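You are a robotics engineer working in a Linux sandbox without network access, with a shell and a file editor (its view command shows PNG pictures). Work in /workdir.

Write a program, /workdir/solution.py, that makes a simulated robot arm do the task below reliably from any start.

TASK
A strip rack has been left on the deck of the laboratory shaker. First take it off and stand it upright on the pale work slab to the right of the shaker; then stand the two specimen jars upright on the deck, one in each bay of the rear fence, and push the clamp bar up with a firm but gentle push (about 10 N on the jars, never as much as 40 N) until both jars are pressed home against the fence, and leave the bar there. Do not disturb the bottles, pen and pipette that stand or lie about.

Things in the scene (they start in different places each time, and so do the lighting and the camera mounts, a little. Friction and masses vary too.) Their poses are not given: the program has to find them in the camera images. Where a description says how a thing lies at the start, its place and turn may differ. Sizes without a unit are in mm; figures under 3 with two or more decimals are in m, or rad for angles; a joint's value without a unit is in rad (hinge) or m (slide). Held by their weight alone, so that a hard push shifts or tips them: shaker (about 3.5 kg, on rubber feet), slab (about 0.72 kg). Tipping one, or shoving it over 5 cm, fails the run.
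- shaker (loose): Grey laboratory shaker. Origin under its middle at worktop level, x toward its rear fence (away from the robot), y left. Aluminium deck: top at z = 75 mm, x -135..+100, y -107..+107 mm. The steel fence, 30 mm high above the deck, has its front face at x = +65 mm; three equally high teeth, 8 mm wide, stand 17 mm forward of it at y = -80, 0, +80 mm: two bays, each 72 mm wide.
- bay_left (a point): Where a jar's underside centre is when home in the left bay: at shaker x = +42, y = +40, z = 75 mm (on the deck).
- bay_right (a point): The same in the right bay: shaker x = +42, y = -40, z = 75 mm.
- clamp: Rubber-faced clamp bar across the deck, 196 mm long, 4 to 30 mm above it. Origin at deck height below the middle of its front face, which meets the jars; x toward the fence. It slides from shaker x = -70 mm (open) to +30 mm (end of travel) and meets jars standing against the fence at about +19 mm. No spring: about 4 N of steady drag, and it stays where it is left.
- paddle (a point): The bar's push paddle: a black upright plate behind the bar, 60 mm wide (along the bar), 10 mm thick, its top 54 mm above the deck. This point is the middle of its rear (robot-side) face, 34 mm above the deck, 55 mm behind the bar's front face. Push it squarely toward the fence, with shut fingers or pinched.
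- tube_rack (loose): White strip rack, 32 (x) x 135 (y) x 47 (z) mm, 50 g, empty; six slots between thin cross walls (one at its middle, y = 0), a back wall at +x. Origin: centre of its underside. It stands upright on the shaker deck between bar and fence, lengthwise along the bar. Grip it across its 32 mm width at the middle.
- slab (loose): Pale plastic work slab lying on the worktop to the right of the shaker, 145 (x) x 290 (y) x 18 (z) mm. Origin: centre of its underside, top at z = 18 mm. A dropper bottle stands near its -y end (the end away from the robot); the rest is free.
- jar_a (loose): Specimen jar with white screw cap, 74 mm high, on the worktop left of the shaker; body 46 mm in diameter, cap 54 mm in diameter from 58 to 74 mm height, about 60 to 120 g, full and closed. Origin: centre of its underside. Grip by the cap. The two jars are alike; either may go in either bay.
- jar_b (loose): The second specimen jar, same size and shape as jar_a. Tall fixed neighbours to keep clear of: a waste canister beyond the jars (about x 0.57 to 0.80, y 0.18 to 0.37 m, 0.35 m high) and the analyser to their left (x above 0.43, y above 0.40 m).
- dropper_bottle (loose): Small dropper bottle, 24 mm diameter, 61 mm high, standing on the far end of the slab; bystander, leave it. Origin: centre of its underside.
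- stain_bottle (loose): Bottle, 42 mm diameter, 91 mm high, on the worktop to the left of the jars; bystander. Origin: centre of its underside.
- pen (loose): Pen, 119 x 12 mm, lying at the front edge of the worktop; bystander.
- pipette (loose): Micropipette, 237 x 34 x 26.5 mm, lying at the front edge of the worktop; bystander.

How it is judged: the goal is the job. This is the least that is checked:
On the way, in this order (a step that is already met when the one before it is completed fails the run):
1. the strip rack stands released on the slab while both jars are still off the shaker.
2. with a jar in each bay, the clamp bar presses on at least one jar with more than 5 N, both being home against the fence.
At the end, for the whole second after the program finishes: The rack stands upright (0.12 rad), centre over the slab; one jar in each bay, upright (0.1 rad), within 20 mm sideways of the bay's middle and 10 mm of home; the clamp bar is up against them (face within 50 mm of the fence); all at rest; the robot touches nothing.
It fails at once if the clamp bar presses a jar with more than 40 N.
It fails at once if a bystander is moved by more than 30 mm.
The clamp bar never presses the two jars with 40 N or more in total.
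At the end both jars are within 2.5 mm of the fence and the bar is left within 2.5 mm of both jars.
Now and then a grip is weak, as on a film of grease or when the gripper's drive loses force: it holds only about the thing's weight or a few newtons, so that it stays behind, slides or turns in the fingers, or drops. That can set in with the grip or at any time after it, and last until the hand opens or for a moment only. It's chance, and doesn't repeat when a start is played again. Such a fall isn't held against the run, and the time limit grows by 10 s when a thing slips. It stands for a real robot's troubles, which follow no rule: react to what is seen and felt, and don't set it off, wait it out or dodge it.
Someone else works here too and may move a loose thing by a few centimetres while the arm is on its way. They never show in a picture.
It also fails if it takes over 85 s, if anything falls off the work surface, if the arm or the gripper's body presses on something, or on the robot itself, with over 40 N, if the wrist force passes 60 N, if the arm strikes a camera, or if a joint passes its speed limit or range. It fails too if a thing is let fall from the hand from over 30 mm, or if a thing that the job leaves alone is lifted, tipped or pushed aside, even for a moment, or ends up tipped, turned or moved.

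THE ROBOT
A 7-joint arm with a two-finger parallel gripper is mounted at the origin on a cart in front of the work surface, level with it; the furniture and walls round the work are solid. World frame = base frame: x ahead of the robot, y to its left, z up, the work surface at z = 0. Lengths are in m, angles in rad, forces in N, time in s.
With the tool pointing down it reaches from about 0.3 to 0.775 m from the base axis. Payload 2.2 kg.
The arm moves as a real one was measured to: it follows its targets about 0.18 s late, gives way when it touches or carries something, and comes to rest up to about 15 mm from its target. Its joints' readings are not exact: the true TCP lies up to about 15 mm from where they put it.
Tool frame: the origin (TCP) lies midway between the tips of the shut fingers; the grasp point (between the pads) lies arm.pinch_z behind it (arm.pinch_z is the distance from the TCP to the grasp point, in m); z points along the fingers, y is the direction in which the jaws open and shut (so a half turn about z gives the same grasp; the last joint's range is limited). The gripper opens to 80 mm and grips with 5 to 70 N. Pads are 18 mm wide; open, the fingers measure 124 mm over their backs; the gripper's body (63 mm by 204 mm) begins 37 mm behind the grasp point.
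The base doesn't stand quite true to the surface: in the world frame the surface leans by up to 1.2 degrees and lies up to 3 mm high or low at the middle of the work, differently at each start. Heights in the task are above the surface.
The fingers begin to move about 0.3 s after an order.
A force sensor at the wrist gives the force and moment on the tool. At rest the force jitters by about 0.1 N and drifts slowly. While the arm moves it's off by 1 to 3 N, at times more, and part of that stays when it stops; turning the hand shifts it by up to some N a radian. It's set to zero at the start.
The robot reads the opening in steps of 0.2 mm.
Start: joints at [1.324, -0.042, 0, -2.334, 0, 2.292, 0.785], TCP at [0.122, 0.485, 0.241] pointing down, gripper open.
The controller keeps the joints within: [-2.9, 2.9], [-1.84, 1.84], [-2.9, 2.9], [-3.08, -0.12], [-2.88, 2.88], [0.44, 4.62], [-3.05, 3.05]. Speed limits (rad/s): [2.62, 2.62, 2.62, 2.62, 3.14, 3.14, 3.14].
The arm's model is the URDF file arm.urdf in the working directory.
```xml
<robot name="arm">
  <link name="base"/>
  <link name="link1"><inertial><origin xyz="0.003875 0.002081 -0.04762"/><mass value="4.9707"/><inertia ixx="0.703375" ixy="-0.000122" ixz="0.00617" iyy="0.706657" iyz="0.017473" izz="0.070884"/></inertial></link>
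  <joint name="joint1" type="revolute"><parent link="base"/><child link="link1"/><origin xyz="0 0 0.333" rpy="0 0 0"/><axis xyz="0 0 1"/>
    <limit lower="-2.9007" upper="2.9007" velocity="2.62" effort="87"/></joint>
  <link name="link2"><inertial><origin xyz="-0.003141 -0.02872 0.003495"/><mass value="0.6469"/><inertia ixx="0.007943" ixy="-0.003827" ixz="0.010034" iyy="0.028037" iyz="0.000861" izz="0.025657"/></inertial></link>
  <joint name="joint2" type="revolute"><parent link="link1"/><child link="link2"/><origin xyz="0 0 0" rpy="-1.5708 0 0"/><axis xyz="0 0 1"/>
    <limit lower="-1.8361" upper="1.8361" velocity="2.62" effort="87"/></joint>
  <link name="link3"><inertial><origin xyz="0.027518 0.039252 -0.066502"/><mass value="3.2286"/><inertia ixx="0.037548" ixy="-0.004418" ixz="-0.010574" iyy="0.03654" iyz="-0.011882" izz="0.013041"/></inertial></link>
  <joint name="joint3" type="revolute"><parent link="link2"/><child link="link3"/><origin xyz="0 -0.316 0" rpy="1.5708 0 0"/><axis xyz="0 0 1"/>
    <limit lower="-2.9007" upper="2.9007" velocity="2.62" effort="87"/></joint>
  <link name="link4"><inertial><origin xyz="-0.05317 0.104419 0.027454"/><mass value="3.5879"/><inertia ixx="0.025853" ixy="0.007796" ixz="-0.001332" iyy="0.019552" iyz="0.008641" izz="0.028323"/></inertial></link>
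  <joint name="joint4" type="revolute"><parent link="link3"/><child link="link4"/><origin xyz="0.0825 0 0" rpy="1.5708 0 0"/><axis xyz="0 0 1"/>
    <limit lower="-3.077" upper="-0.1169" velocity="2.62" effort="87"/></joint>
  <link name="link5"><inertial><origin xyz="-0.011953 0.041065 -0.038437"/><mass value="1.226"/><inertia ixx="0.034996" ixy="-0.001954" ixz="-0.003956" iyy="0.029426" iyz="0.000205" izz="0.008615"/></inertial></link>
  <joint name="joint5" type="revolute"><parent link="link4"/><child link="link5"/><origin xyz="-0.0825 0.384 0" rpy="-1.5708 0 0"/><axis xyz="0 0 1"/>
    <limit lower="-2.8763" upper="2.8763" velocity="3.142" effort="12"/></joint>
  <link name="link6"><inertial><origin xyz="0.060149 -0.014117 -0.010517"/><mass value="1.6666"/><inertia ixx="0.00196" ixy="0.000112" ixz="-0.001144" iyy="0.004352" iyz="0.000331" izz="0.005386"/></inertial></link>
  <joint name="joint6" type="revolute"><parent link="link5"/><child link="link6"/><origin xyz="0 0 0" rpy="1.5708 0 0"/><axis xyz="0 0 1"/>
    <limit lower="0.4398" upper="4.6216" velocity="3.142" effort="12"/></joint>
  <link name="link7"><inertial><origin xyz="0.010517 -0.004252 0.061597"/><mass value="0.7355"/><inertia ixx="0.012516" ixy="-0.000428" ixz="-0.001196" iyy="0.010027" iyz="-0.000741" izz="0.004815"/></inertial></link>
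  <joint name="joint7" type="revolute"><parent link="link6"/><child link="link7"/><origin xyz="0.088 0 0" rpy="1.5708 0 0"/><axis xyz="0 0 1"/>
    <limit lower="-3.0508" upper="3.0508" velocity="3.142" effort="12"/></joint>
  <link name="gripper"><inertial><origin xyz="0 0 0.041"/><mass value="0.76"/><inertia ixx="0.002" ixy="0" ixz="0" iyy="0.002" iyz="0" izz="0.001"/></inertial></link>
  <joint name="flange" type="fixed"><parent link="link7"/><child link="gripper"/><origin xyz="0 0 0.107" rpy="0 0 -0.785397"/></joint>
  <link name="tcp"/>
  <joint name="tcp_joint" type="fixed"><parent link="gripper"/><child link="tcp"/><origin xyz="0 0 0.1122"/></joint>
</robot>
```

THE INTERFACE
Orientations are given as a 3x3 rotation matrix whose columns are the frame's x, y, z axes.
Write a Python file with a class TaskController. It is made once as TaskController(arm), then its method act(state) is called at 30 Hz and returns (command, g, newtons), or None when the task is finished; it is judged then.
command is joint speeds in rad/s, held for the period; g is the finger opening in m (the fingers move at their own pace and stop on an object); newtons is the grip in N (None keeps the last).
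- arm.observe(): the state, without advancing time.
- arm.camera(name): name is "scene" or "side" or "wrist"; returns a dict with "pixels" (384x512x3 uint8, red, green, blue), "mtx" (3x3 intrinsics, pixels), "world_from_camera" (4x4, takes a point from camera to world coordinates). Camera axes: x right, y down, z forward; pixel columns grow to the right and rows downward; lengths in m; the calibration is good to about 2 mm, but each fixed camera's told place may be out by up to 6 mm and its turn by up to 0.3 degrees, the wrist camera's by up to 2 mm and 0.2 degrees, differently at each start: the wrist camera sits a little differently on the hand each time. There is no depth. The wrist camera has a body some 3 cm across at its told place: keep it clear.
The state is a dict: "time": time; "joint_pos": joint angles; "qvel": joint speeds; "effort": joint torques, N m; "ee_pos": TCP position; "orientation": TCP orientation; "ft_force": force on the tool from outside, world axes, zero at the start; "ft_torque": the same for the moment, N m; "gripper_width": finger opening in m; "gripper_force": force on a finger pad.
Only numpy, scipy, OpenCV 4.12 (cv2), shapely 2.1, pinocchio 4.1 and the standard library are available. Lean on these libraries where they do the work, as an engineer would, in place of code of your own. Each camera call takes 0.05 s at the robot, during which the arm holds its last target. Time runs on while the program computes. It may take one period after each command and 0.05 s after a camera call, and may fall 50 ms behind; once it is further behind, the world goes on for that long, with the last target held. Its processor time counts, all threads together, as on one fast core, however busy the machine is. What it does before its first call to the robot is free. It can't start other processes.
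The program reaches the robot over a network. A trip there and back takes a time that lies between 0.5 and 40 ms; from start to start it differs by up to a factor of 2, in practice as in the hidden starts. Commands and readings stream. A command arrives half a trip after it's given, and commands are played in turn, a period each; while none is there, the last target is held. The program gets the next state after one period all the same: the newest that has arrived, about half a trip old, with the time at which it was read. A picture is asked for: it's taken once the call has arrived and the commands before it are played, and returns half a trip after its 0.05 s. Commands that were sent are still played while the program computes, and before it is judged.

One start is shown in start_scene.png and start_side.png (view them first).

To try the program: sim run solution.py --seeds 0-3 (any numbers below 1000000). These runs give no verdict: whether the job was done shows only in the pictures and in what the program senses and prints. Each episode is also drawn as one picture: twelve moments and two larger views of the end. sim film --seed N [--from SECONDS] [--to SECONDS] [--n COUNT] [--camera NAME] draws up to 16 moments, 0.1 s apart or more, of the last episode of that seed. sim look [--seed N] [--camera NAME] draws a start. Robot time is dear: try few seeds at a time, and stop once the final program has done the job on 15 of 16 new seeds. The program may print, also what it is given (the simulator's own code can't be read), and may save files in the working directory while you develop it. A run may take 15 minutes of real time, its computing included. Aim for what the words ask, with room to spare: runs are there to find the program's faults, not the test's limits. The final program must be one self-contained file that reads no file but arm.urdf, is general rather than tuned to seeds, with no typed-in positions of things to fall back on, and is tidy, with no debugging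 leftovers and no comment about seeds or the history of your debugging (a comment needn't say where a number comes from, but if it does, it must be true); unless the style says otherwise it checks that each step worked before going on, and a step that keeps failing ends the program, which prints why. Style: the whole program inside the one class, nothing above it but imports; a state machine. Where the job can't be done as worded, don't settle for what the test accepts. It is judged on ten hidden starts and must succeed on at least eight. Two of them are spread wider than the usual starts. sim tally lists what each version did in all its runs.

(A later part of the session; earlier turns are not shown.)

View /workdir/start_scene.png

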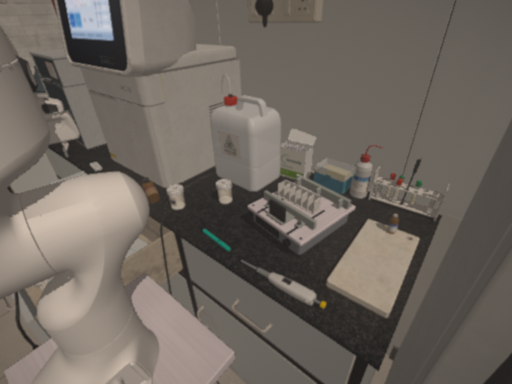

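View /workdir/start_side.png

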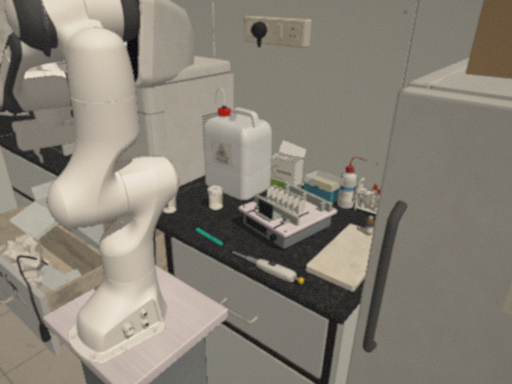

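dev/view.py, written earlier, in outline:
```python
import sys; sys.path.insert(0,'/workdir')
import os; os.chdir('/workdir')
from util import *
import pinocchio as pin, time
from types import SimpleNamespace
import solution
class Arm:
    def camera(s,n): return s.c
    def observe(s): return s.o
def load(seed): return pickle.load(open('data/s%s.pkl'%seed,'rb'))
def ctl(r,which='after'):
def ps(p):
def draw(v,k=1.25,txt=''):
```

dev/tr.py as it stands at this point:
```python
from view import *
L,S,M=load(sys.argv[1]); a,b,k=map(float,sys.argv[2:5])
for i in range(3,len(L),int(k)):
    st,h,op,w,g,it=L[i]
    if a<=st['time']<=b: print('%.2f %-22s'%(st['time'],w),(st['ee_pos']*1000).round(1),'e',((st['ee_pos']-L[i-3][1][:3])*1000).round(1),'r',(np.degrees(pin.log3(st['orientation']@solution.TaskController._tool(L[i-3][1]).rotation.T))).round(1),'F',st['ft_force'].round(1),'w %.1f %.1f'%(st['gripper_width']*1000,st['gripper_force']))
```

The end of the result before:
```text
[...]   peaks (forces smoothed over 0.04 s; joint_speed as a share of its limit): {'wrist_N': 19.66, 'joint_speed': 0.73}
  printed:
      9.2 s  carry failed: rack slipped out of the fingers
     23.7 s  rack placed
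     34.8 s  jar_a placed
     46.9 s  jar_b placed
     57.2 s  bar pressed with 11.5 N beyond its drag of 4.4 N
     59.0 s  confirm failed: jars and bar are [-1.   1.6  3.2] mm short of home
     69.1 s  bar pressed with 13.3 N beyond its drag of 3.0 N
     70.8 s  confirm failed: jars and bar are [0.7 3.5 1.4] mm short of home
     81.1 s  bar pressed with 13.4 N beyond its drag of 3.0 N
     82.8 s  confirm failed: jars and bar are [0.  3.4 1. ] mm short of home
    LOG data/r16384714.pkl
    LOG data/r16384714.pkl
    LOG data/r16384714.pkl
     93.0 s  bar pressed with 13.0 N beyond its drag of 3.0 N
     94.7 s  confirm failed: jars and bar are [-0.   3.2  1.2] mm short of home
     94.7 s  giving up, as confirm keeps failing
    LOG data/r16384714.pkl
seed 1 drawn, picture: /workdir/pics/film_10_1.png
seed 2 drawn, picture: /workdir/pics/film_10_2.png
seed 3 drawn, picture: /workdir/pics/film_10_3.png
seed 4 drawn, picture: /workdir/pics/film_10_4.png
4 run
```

```bash
cd /workdir/dev; cat > t3.py <<'E'
from view import *
I=[]
for s in (1,2,3,4):
    L,S,M=load(s); r=[r for r in S if r['where']=='_view_deck'][1]; v=ctl(r); I.append(draw(v,2.6)[250:,200:1150])
    for n in('jar_a','jar_b','clamp'): print(s,n,ps(v.poses['shaker'].actInv(v.poses[n])))
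sheet(I,2)
E
python3 t3.py; python3 tr.py 4 49 57.5 4; python3 tr.py 4 7.6 9.6 1
```

View /workdir/pics/o.png

View /workdir/pics/film_10_4.png

```text
1 jar_a [ 44.6 -44.9  74. ] [ -0.8  -2.2 -11.3]
1 jar_b [41.1 38.  78.4] [ -0.2  -2.  -40.4]
1 clamp [15.5  0.3 75.1] [-0.   0.1 -0.1]
2 jar_a [42.2 41.9 74.7] [0.4 0.2 9. ]
2 jar_b [ 40.6 -42.3  74.9] [ 0.5  0.4 54.2]
2 clamp [16.7 -0.3 73.2] [0.3 0.4 0.2]
3 jar_a [ 39.3 -42.2  73.8] [-0.4  2.   3. ]
3 jar_b [37.  40.1 77.1] [ -2.5   1.5 -72. ]
3 clamp [16.2 -0.1 74.6] [0.  0.3 0. ]
4 jar_a [ 43.  -43.6  75.8] [-0.4 -2.3  8.4]
4 jar_b [40.4 40.  75.5] [  0.5  -0.7 -95.9]
4 clamp [15.8  0.5 74.5] [-0.3 -0.2 -0.2]
49.10 _push/_travel          [516.5 -45.1 191.5] e [-0.1  0.6 -0.3] r [0.3 0.3 0.1] F [ 1.8  0.9 -1.6] w 54.3 0.0
49.23 _push/_travel          [486.5 -41.2 172.4] e [-1.   0.6 -0.4] r [0.2 0.3 0. ] F [-0.3 -0.2 -0.7] w 41.0 0.0
49.37 _push/_travel          [464.2 -39.1 157.8] e [-1.1 -0.2 -0.5] r [0.1 0.2 0. ] F [-1.1 -0.1 -0.3] w 27.6 0.0
49.50 _push/_travel          [453.1 -37.9 150.5] e [-0.8 -0.4 -0.4] r [ 0.1  0.1 -0. ] F [ 0.3 -0.2 -0.8] w 14.3 0.0
49.63 _push/_move            [451.7 -37.4 150. ] e [-0.1 -0.2  0.5] r [ 0.1  0.1 -0. ] F [ 0.7 -0.3 -0.5] w 2.2 0.0
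49.77 _push/_move            [451.7 -37.2 149.5] e [-0.2 -0.   2.1] r [ 0.1 -0.   0. ] F [0.8 0.2 0.8] w 0.5 0.0
49.90 _push/_move            [451.7 -37.  140.9] e [-0.7  0.3  2.9] r [ 0.  -0.1  0. ] F [-0.5  0.3  0.6] w 0.5 0.0
50.03 _push/_move            [451.8 -36.5 123.8] e [-1.2  0.8  0.6] r [ 0.1 -0.   0. ] F [ 0.  -0.6 -0.6] w 0.5 0.0
50.17 _push/_move            [452.6 -36.8 108.6] e [-1.   0.6 -1.7] r [0.  0.1 0. ] F [ 0.4 -0.9 -1.6] w 0.5 0.0
50.30 _push/_settle          [454.2 -37.7 104.1] e [ 0.4 -0.3 -0.8] r [ 0.   0.1 -0. ] F [ 0.6 -0.1 -0.8] w 0.5 0.0
50.43 _push/_move            [455.4 -37.9 104.8] e [ 1.6 -0.5  0.3] r [ 0. -0. -0.] F [ 0.8 -0.2 -0.1] w 0.5 0.0
50.57 _push/_move            [455.4 -37.9 104.8] e [ 1.5 -0.5  0.3] r [-0. -0. -0.] F [ 0.8 -0.  -0.1] w 0.5 0.0
50.70 _push/_move            [455.4 -37.9 104.9] e [ 0.5 -0.3  0.3] r [-0. -0. -0.] F [ 0.5 -0.1 -0.3] w 0.5 0.0
50.83 _push/_move            [457.1 -38.1 105.3] e [-1.1  0.1  0.7] r [-0.  -0.1 -0. ] F [ 0.2 -0.  -0.1] w 0.5 0.0
50.97 _push/_move            [463.3 -38.7 105.9] e [-1.1  0.4  1.2] r [-0.  -0.3 -0. ] F [ 0.3 -0.1 -0.7] w 0.5 0.0
51.10 _push/_move            [470.7 -39.8 105.6] e [-2.3  0.7  0.8] r [-0.   0.1 -0.1] F [-3.8  0.1  3.5] w 0.5 2.2
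51.23 _push/_move            [478.8 -41.3 105.7] e [-5.   0.9  0.8] r [-0.1  0.3 -0.1] F [-4.5  0.7  1.8] w 0.5 2.3
51.37 _push/_move            [490.6 -43.4 105.7] e [-4.8  0.5  0.6] r [-0.1  0.2 -0. ] F [-4.3  0.6  2.6] w 0.5 2.4
51.50 _push/_move            [503.8 -45.8 105.7] e [-3.1 -0.1  0.4] r [-0.1  0.1 -0. ] F [-4.2  0.1  3. ] w 0.5 2.4
51.63 _push/_move            [515.3 -47.8 105.7] e [-1.9 -0.5  0.3] r [-0.1  0.2 -0.1] F [-3.5 -0.7  2.2] w 0.5 2.3
51.77 _push/_move            [523.7 -49.3 105.7] e [-1.6 -0.8  0.2] r [-0.1  0.1 -0.1] F [-3.5 -0.9  2.9] w 0.5 2.2
51.90 _push/_move            [529.1 -50.3 105.7] e [-1.6 -0.9  0.1] r [-0.1  0.1 -0.1] F [-3.4 -1.1  2.5] w 0.5 2.1
52.03 _push/_move            [532.  -50.8 105.7] e [-1.4 -1.   0.1] r [-0.1  0.1 -0.1] F [-3.  -1.2  2.2] w 0.5 2.0
52.17 _push/_creep           [533.  -51.  105.7] e [-1.  -1.   0.1] r [-0.1  0.1 -0.1] F [-3.6 -1.7  2. ] w 0.5 2.0
52.30 _push/_creep           [534.2 -51.2 105.7] e [-1.3 -1.   0. ] r [-0.1  0.1 -0.1] F [-3.7 -1.8  2.4] w 0.5 2.1
52.43 _push/_creep           [536.  -51.5 105.7] e [-1.5 -1.   0. ] r [-0.1  0.  -0.1] F [-3.8 -2.   2.1] w 0.5 2.1
52.57 _push/_creep           [537.8 -51.8 105.7] e [-1.7 -1.  -0. ] r [-0.1  0.1 -0.1] F [-4.2 -2.2  1.9] w 0.5 2.1
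52.70 _push/_creep           [539.7 -52.1 105.7] e [-1.8 -1.  -0. ] r [-0.   0.1 -0.1] F [-3.8 -2.3  2. ] w 0.5 2.1
52.83 _push/_creep           [541.4 -52.4 105.7] e [-2.  -1.  -0.1] r [-0.   0.1 -0.1] F [-3.9 -2.3  2.3] w 0.5 2.2
52.97 _push/_creep           [543.2 -52.7 105.7] e [-2.2 -1.  -0.1] r [-0.   0.1 -0.1] F [-4.1 -2.4  2.4] w 0.5 2.2
53.10 _push/_creep           [545.1 -53.  105.7] e [-2.2 -1.  -0.1] r [-0.   0.1 -0.1] F [-4.3 -2.5  2.4] w 0.5 2.2
53.23 _push/_creep           [545.7 -53.2 105.7] e [-3.7 -0.9 -0.1] r [-0.   0.3 -0.1] F [-6.3 -2.3  2.9] w 0.5 3.2
53.37 _push/_creep           [545.7 -53.2 105.8] e [-5.6 -0.6 -0.1] r [-0.   0.4 -0. ] F [-7.4 -2.3  3.7] w 0.5 3.9
53.50 _push/_creep           [545.8 -53.2 105.8] e [-7.5 -0.3 -0.1] r [-0.   0.4 -0. ] F [-8.6 -2.3  4.1] w 0.5 4.4
53.63 _push                  [545.9 -53.3 105.8] e [-9.4 -0.  -0.1] r [-0.   0.4 -0. ] F [-9.6 -2.   4.6] w 0.5 5.0
53.77 _push                  [546.  -53.3 105.8] e [-11.3   0.3  -0.1] r [ 0.   0.5 -0. ] F [-11.   -2.1   4.9] w 0.5 5.6
53.90 _push                  [546.  -53.3 105.8] e [-13.1   0.6  -0.2] r [ 0.   0.5 -0. ] F [-11.7  -2.    5.2] w 0.5 6.0
54.03 _push                  [546.1 -53.3 105.8] e [-14.5   0.8  -0.2] r [ 0.   0.5 -0. ] F [-12.7  -2.    5.8] w 0.5 6.4
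54.17 _push                  [546.1 -53.3 105.8] e [-15.7   1.   -0.2] r [ 0.   0.5 -0. ] F [-13.1  -2.    5.6] w 0.5 6.6
54.30 _push                  [546.1 -53.3 105.9] e [-16.7   1.1  -0.2] r [ 0.   0.5 -0. ] F [-13.5  -2.    5.8] w 0.5 6.8
54.43 _push                  [546.1 -53.3 105.9] e [-17.5   1.2  -0.2] r [ 0.   0.5 -0. ] F [-13.8  -2.    5.9] w 0.5 7.0
54.57 _push                  [546.2 -53.3 105.9] e [-18.2   1.3  -0.2] r [ 0.   0.5 -0. ] F [-14.   -1.9   6. ] w 0.5 7.1
54.70 _push                  [546.2 -53.3 105.9] e [-18.8   1.4  -0.2] r [ 0.   0.5 -0. ] F [-14.2  -1.8   6.2] w 0.5 7.3
54.83 _push                  [546.2 -53.3 105.9] e [-19.3   1.5  -0.2] r [ 0.   0.5 -0. ] F [-14.6  -1.7   6.2] w 0.5 7.3
54.97 _push                  [546.2 -53.3 105.9] e [-19.7   1.6  -0.2] r [ 0.   0.5 -0. ] F [-14.6  -1.8   6.2] w 0.5 7.3
55.10 _push                  [546.2 -53.3 105.9] e [-20.1   1.6  -0.2] r [ 0.   0.5 -0. ] F [-14.6  -1.9   6.2] w 0.5 7.4
55.23 _push                  [546.2 -53.3 105.9] e [-20.4   1.7  -0.2] r [ 0.   0.5 -0. ] F [-14.7  -1.9   6.2] w 0.5 7.4
55.37 _push                  [546.2 -53.3 105.9] e [-20.7   1.8  -0.2] r [ 0.   0.5 -0. ] F [-14.7  -2.    6.2] w 0.5 7.4
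55.50 _push                  [546.2 -53.3 105.9] e [-21.1   1.8  -0.2] r [ 0.   0.5 -0. ] F [-14.9  -2.4   6.3] w 0.5 7.5
55.63 _push                  [546.2 -53.3 105.9] e [-21.3   1.9  -0.2] r [ 0.   0.5 -0. ] F [-15.   -2.6   6.3] w 0.5 7.5
55.77 _push                  [546.2 -53.3 105.9] e [-21.6   2.   -0.2] r [ 0.   0.5 -0. ] F [-14.9  -2.9   6.3] w 0.5 7.5
55.90 _push                  [546.2 -53.2 105.9] e [-21.9   2.   -0.2] r [ 0.   0.5 -0. ] F [-15.1  -2.9   6.3] w 0.5 7.5
56.03 _push                  [546.2 -53.2 105.9] e [-22.2   2.1  -0.2] r [ 0.   0.5 -0. ] F [-15.1  -3.1   6.2] w 0.5 7.5
56.17 _push                  [546.2 -53.2 105.9] e [-22.4   2.1  -0.2] r [ 0.   0.5 -0. ] F [-15.2  -3.4   6.4] w 0.5 7.5
56.30 _push                  [546.2 -53.2 105.9] e [-22.7   2.2  -0.2] r [ 0.   0.5 -0. ] F [-15.4  -3.6   6.2] w 0.5 7.6
56.43 _push                  [546.3 -53.2 105.9] e [-22.9   2.2  -0.2] r [ 0.   0.5 -0. ] F [-15.8  -4.1   6.4] w 0.5 7.8
56.57 _push/_move            [546.3 -53.2 105.9] e [-22.9   2.2  -0.2] r [ 0.   0.5 -0. ] F [-16.7  -4.1   6.7] w 0.5 8.3
56.70 _push/_move            [546.2 -53.1 105.8] e [-22.    2.1  -0.3] r [ 0.   0.4 -0. ] F [-14.5  -4.5   7.5] w 0.5 7.4
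56.83 _push/_move            [545.8 -52.1 105.6] e [-15.2   2.   -0.5] r [-0.1 -0.7  0.1] F [-2.4 -3.3  0.3] w 0.5 1.5
56.97 _push/_move            [544.7 -44.  104.7] e [-3.9  8.2 -1.1] r [-0.1 -1.6  0.6] F [ 0.5  0.1 -0.4] w 0.5 0.0
57.10 _push/_move            [540.5 -38.7 104. ] e [ 2.3 11.9 -1.7] r [ 0.  -1.3  0.7] F [ 0.1  0.7 -0.2] w 0.5 0.0
57.23 _confirm/_view_deck    [539.1 -42.1 104.3] e [ 4.4  7.9 -1.4] r [ 0.  -1.2  0.3] F [0.3 0.1 0.3] w 0.5 0.0
57.37 _confirm/_view_deck    [537.8 -47.3 104.9] e [ 3.2  2.7 -1.7] r [ 0.  -1.  -0.3] F [ 0.3 -0.8 -0.8] w 0.5 0.0
57.50 _confirm/_view_deck    [535.8 -48.3 109.6] e [ 1.2  1.8 -1.3] r [ 0.1 -0.5 -0.4] F [ 0.8 -0.5 -0.2] w 0.5 0.0
7.61 _grasp/_set_fingers    [587.7 -48.2 100.3] e [ 0.6  0.3 -0.3] r [-0.  -0.2 -0. ] F [ 0.1  0.1 -0. ] w 43.0 0.0
7.64 _grasp/_set_fingers    [587.7 -48.2 100.3] e [ 0.6  0.3 -0.3] r [-0.  -0.2 -0. ] F [0.1 0.1 0. ] w 39.7 0.0
7.67 _grasp/_set_fingers    [587.7 -48.2 100.3] e [ 0.6  0.3 -0.3] r [-0.  -0.2 -0. ] F [ 0.2  0.  -0. ] w 36.3 0.0
7.71 _grasp/_set_fingers    [587.7 -48.2 100.3] e [ 0.6  0.3 -0.3] r [-0.  -0.2 -0. ] F [ 0.1 -0.   0.1] w 33.0 0.0
7.74 _grasp/_set_fingers    [587.7 -48.2 100.3] e [ 0.6  0.3 -0.3] r [-0.  -0.2 -0. ] F [ 0.7 -0.2 -0.2] w 30.5 35.0
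7.78 _grasp/_set_fingers    [587.7 -48.2 100.3] e [ 0.6  0.3 -0.3] r [-0.  -0.2 -0. ] F [ 0.3 -0.1 -0.4] w 30.5 35.0
7.81 _grasp/_set_fingers    [587.7 -48.2 100.3] e [ 0.6  0.3 -0.3] r [-0.  -0.2 -0. ] F [ 0.3 -0.  -0.5] w 30.5 35.0
7.84 _lift/_move            [587.7 -48.2 100.3] e [ 0.6  0.3 -0.3] r [-0.  -0.2 -0. ] F [ 0.3  0.  -0.4] w 30.5 35.0
7.88 _lift/_move            [587.7 -48.2 100.3] e [ 0.6  0.3 -0.3] r [-0.  -0.2 -0. ] F [ 0.2 -0.  -0.5] w 30.5 35.0
7.91 _lift/_move            [587.7 -48.3 100.3] e [ 0.6  0.3 -0.3] r [-0.  -0.2 -0. ] F [ 0.1  0.1 -0.5] w 30.5 35.0
7.94 _lift/_move            [587.7 -48.2 100.3] e [ 0.6  0.3 -0.3] r [-0.  -0.2 -0. ] F [ 0.1  0.  -0.4] w 30.5 35.0
7.97 _lift/_move            [587.7 -48.3 100.4] e [ 0.6  0.3 -0.5] r [-0.  -0.2 -0. ] F [ 0.2  0.1 -1.1] w 30.5 35.0
8.01 _lift/_move            [587.5 -48.2 100.7] e [ 0.4  0.3 -0.7] r [-0.  -0.1 -0. ] F [ 0.1  0.2 -1.2] w 30.5 35.0
8.04 _lift/_move            [587.3 -48.3 101.5] e [ 0.2  0.3 -0.8] r [-0.  -0.1 -0. ] F [ 0.1  0.  -1.3] w 30.5 35.0
8.07 _lift/_move            [587.2 -48.3 102.8] e [ 0.1  0.2 -0.7] r [-0. -0. -0.] F [-0.  -0.4 -1.7] w 30.5 35.0
8.11 _lift/_move            [587.1 -48.3 104.7] e [ 0.   0.2 -0.4] r [ 0.  0. -0.] F [-0.2 -0.2 -1.5] w 30.5 35.0
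8.14 _lift/_move            [587.1 -48.3 106.9] e [0.  0.2 0.1] r [ 0.  0. -0.] F [-0.1 -0.7 -0.6] w 30.5 35.0
8.18 _lift/_move            [587.2 -48.3 109.4] e [0.1 0.2 0.8] r [ 0.  0. -0.] F [-0.1 -0.9 -0.8] w 30.5 35.0
8.21 _lift/_move            [587.3 -48.4 112. ] e [0.2 0.1 1.5] r [-0. -0. -0.] F [ 0.7 -0.5 -0.6] w 30.5 35.0
8.24 _lift/_move            [587.5 -48.4 114.4] e [0.4 0.1 2.2] r [-0.  -0.1 -0. ] F [ 0.3 -0.2  0.1] w 30.5 35.0
8.28 _lift/_move            [587.6 -48.4 116.6] e [0.5 0.1 2.8] r [-0.  -0.1 -0. ] F [0.2 0.3 0.1] w 30.5 35.0
8.31 _lift/_move            [587.7 -48.4 118.3] e [0.6 0.1 3.3] r [-0.  -0.1 -0. ] F [0.6 0.2 0.5] w 30.5 35.0
8.34 _lift/_move            [587.8 -48.4 119.4] e [0.7 0.1 3.5] r [-0.  -0.1 -0. ] F [-0.2  0.2  0.3] w 30.5 35.0
8.38 _lift/_look            [587.8 -48.4 119.9] e [0.7 0.1 3.5] r [-0.  -0.2 -0. ] F [-0.   0.1  0.2] w 30.5 35.0
8.41 _lift/_look            [587.7 -48.4 119.9] e [0.7 0.1 3.3] r [-0.  -0.1 -0. ] F [ 0.3 -0.1 -0.4] w 30.5 35.0
8.44 _lift/_look            [587.3 -48.4 119.5] e [0.2 0.1 2.9] r [-0.  -0.1 -0. ] F [-0.2  0.2 -0.2] w 30.5 35.0
8.47 _lift/_look            [586.8 -48.4 119.1] e [-0.3  0.1  2.4] r [-0. -0. -0.] F [-0.2  0.2 -0.6] w 30.5 35.0
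8.51 _carry/_travel         [586.3 -48.3 118.7] e [-0.8  0.2  2. ] r [ 0.  0. -0.] F [-0.6  0.1 -0.9] w 30.5 35.0
8.59 _carry/_travel         [585.6 -48.3 118.1] e [-1.5  0.2  1.4] r [ 0.   0.1 -0. ] F [-0.2 -0.2 -0.9] w 30.5 35.0
8.62 _carry/_travel         [585.6 -48.3 118. ] e [-1.5  0.2  1.4] r [ 0.   0.1 -0. ] F [ 0.1 -0.  -0.6] w 30.5 35.0
8.66 _carry/_travel         [585.6 -48.3 118.1] e [-1.5  0.2  1.2] r [ 0.   0.1 -0. ] F [ 0.3 -0.1 -0.5] w 30.5 35.0
8.69 _carry/_travel         [585.6 -48.3 118.1] e [-1.5  0.2  0.9] r [ 0.   0.1 -0. ] F [ 0.6 -0.1 -0.4] w 30.5 35.0
8.72 _carry/_travel         [585.6 -48.3 118.2] e [-1.5  0.2  0.6] r [ 0.   0.1 -0. ] F [ 0.1 -0.  -0.7] w 30.6 19.7
8.76 _carry/_travel         [585.7 -48.3 118.4] e [-1.4  0.2  0.1] r [ 0.   0.1 -0. ] F [ 0.1 -0.  -0.9] w 30.9 6.4
8.79 _carry/_travel         [585.8 -48.3 118.7] e [-1.3  0.2 -0.3] r [ 0.   0.1 -0. ] F [ 0.  -0.1 -0.6] w 30.9 4.1
8.82 _carry/_travel         [586.  -48.3 119.2] e [-1.1  0.2 -0.7] r [ 0.  0. -0.] F [ 0.1  0.1 -0.7] w 30.9 3.7
8.86 _carry/_travel         [586.2 -48.3 119.9] e [-0.9  0.2 -0.9] r [-0. -0. -0.] F [-0.  -0.2 -0.7] w 30.9 3.6
8.89 _carry/_travel         [586.3 -48.3 120.8] e [-0.8  0.2 -1.1] r [-0.  -0.1 -0. ] F [ 0.2  0.1 -0.7] w 30.9 3.7
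8.93 _carry/_travel         [586.4 -48.4 121.8] e [-0.7  0.2 -1.1] r [-0.  -0.1 -0. ] F [ 0.1  0.3 -0.3] w 30.9 3.6
8.96 _carry/_travel         [586.4 -48.3 123. ] e [-0.7  0.2 -1. ] r [-0.  -0.1 -0. ] F [ 0.6  0.1 -0.3] w 30.8 3.6
8.99 _carry/_travel         [586.3 -48.3 124.3] e [-0.8  0.2 -0.8] r [-0.  -0.1 -0. ] F [ 0.2 -0.  -0.5] w 30.8 3.6
9.03 _carry/_travel         [586.2 -48.3 125.5] e [-0.9  0.2 -0.5] r [-0.  -0.1 -0. ] F [-0.   0.1 -0.4] w 30.8 3.6
9.06 _carry/_travel         [586.1 -48.3 126.8] e [-1.   0.2 -0.2] r [-0.  -0.1 -0. ] F [-0.1 -0.   0.2] w 30.6 3.6
9.09 _carry/_travel         [586.1 -48.3 127.9] e [-1.   0.2  0.2] r [-0. -0. -0.] F [ 0.  -0.3  0.4] w 30.5 3.6
9.12 _carry/_travel         [586.2 -48.3 129. ] e [-0.9  0.2  0.6] r [-0. -0. -0.] F [ 0.1 -0.5  0.6] w 27.5 0.2
9.16 _carry/_travel         [586.5 -48.4 130. ] e [-0.6  0.1  1. ] r [-0.  -0.1 -0. ] F [ 0.1 -0.1  0.5] w 20.7 0.1
9.19 _recover/_settle       [586.9 -48.4 130.8] e [-0.2  0.1  1.4] r [-0.  -0.1 -0. ] F [-0.3 -0.   0.4] w 14.1 0.0
9.22 _recover/_settle       [587.2 -48.4 131.4] e [0.1 0.1 1.6] r [-0.  -0.1 -0. ] F [ 0.6 -0.4  0.4] w 7.7 0.1
9.26 _recover/_settle       [587.6 -48.5 131.9] e [0.5 0.1 1.6] r [-0.  -0.1 -0. ] F [ 0.3 -0.2  0.3] w 3.8 0.0
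9.29 _recover/_settle       [587.8 -48.6 132.3] e [0.8 0.2 1.5] r [-0.  -0.1 -0. ] F [0.5 0.4 0. ] w 2.5 3.6
9.32 _recover/_set_fingers  [587.8 -48.9 132.4] e [ 0.8 -0.1  1.6] r [-0.  -0.1 -0.1] F [ 0.3 -0.3  0.6] w 2.4 3.6
9.36 _recover/_set_fingers  [587.8 -49.1 132.4] e [ 0.8 -0.3  1.6] r [-0.  -0.1 -0.1] F [ 0.3 -0.   0.3] w 2.4 3.6
9.39 _recover/_set_fingers  [587.7 -49.2 132.3] e [ 0.7 -0.4  1.6] r [-0.  -0.1 -0.1] F [ 0.1 -0.   0.1] w 2.4 3.6
9.43 _recover/_set_fingers  [587.7 -49.4 132.3] e [ 0.7 -0.6  1.6] r [-0.  -0.1 -0.1] F [0.1 0.3 0.3] w 2.4 3.6
9.46 _recover/_set_fingers  [587.7 -49.5 132.3] e [ 0.7 -0.7  1.6] r [-0.  -0.1 -0.1] F [-0.1 -0.1  0.4] w 2.4 3.6
9.49 _recover/_set_fingers  [587.7 -49.5 132.3] e [ 0.7 -0.7  1.6] r [-0.  -0.1 -0.1] F [0.1 0.1 0.3] w 2.4 3.6
9.53 _recover/_set_fingers  [587.7 -49.5 132.3] e [ 0.7 -0.7  1.6] r [-0.  -0.1 -0.1] F [ 0.1 -0.2  0.3] w 2.4 3.6
9.56 _recover/_set_fingers  [587.7 -49.5 132.3] e [ 0.7 -0.7  1.6] r [-0.  -0.1 -0.1] F [-0.1 -0.   0.3] w 2.4 3.6
9.59 _recover/_set_fingers  [587.7 -49.5 132.3] e [ 0.7 -0.7  1.6] r [-0.  -0.1 -0.1] F [-0.2 -0.1  0.2] w 2.4 3.6
```

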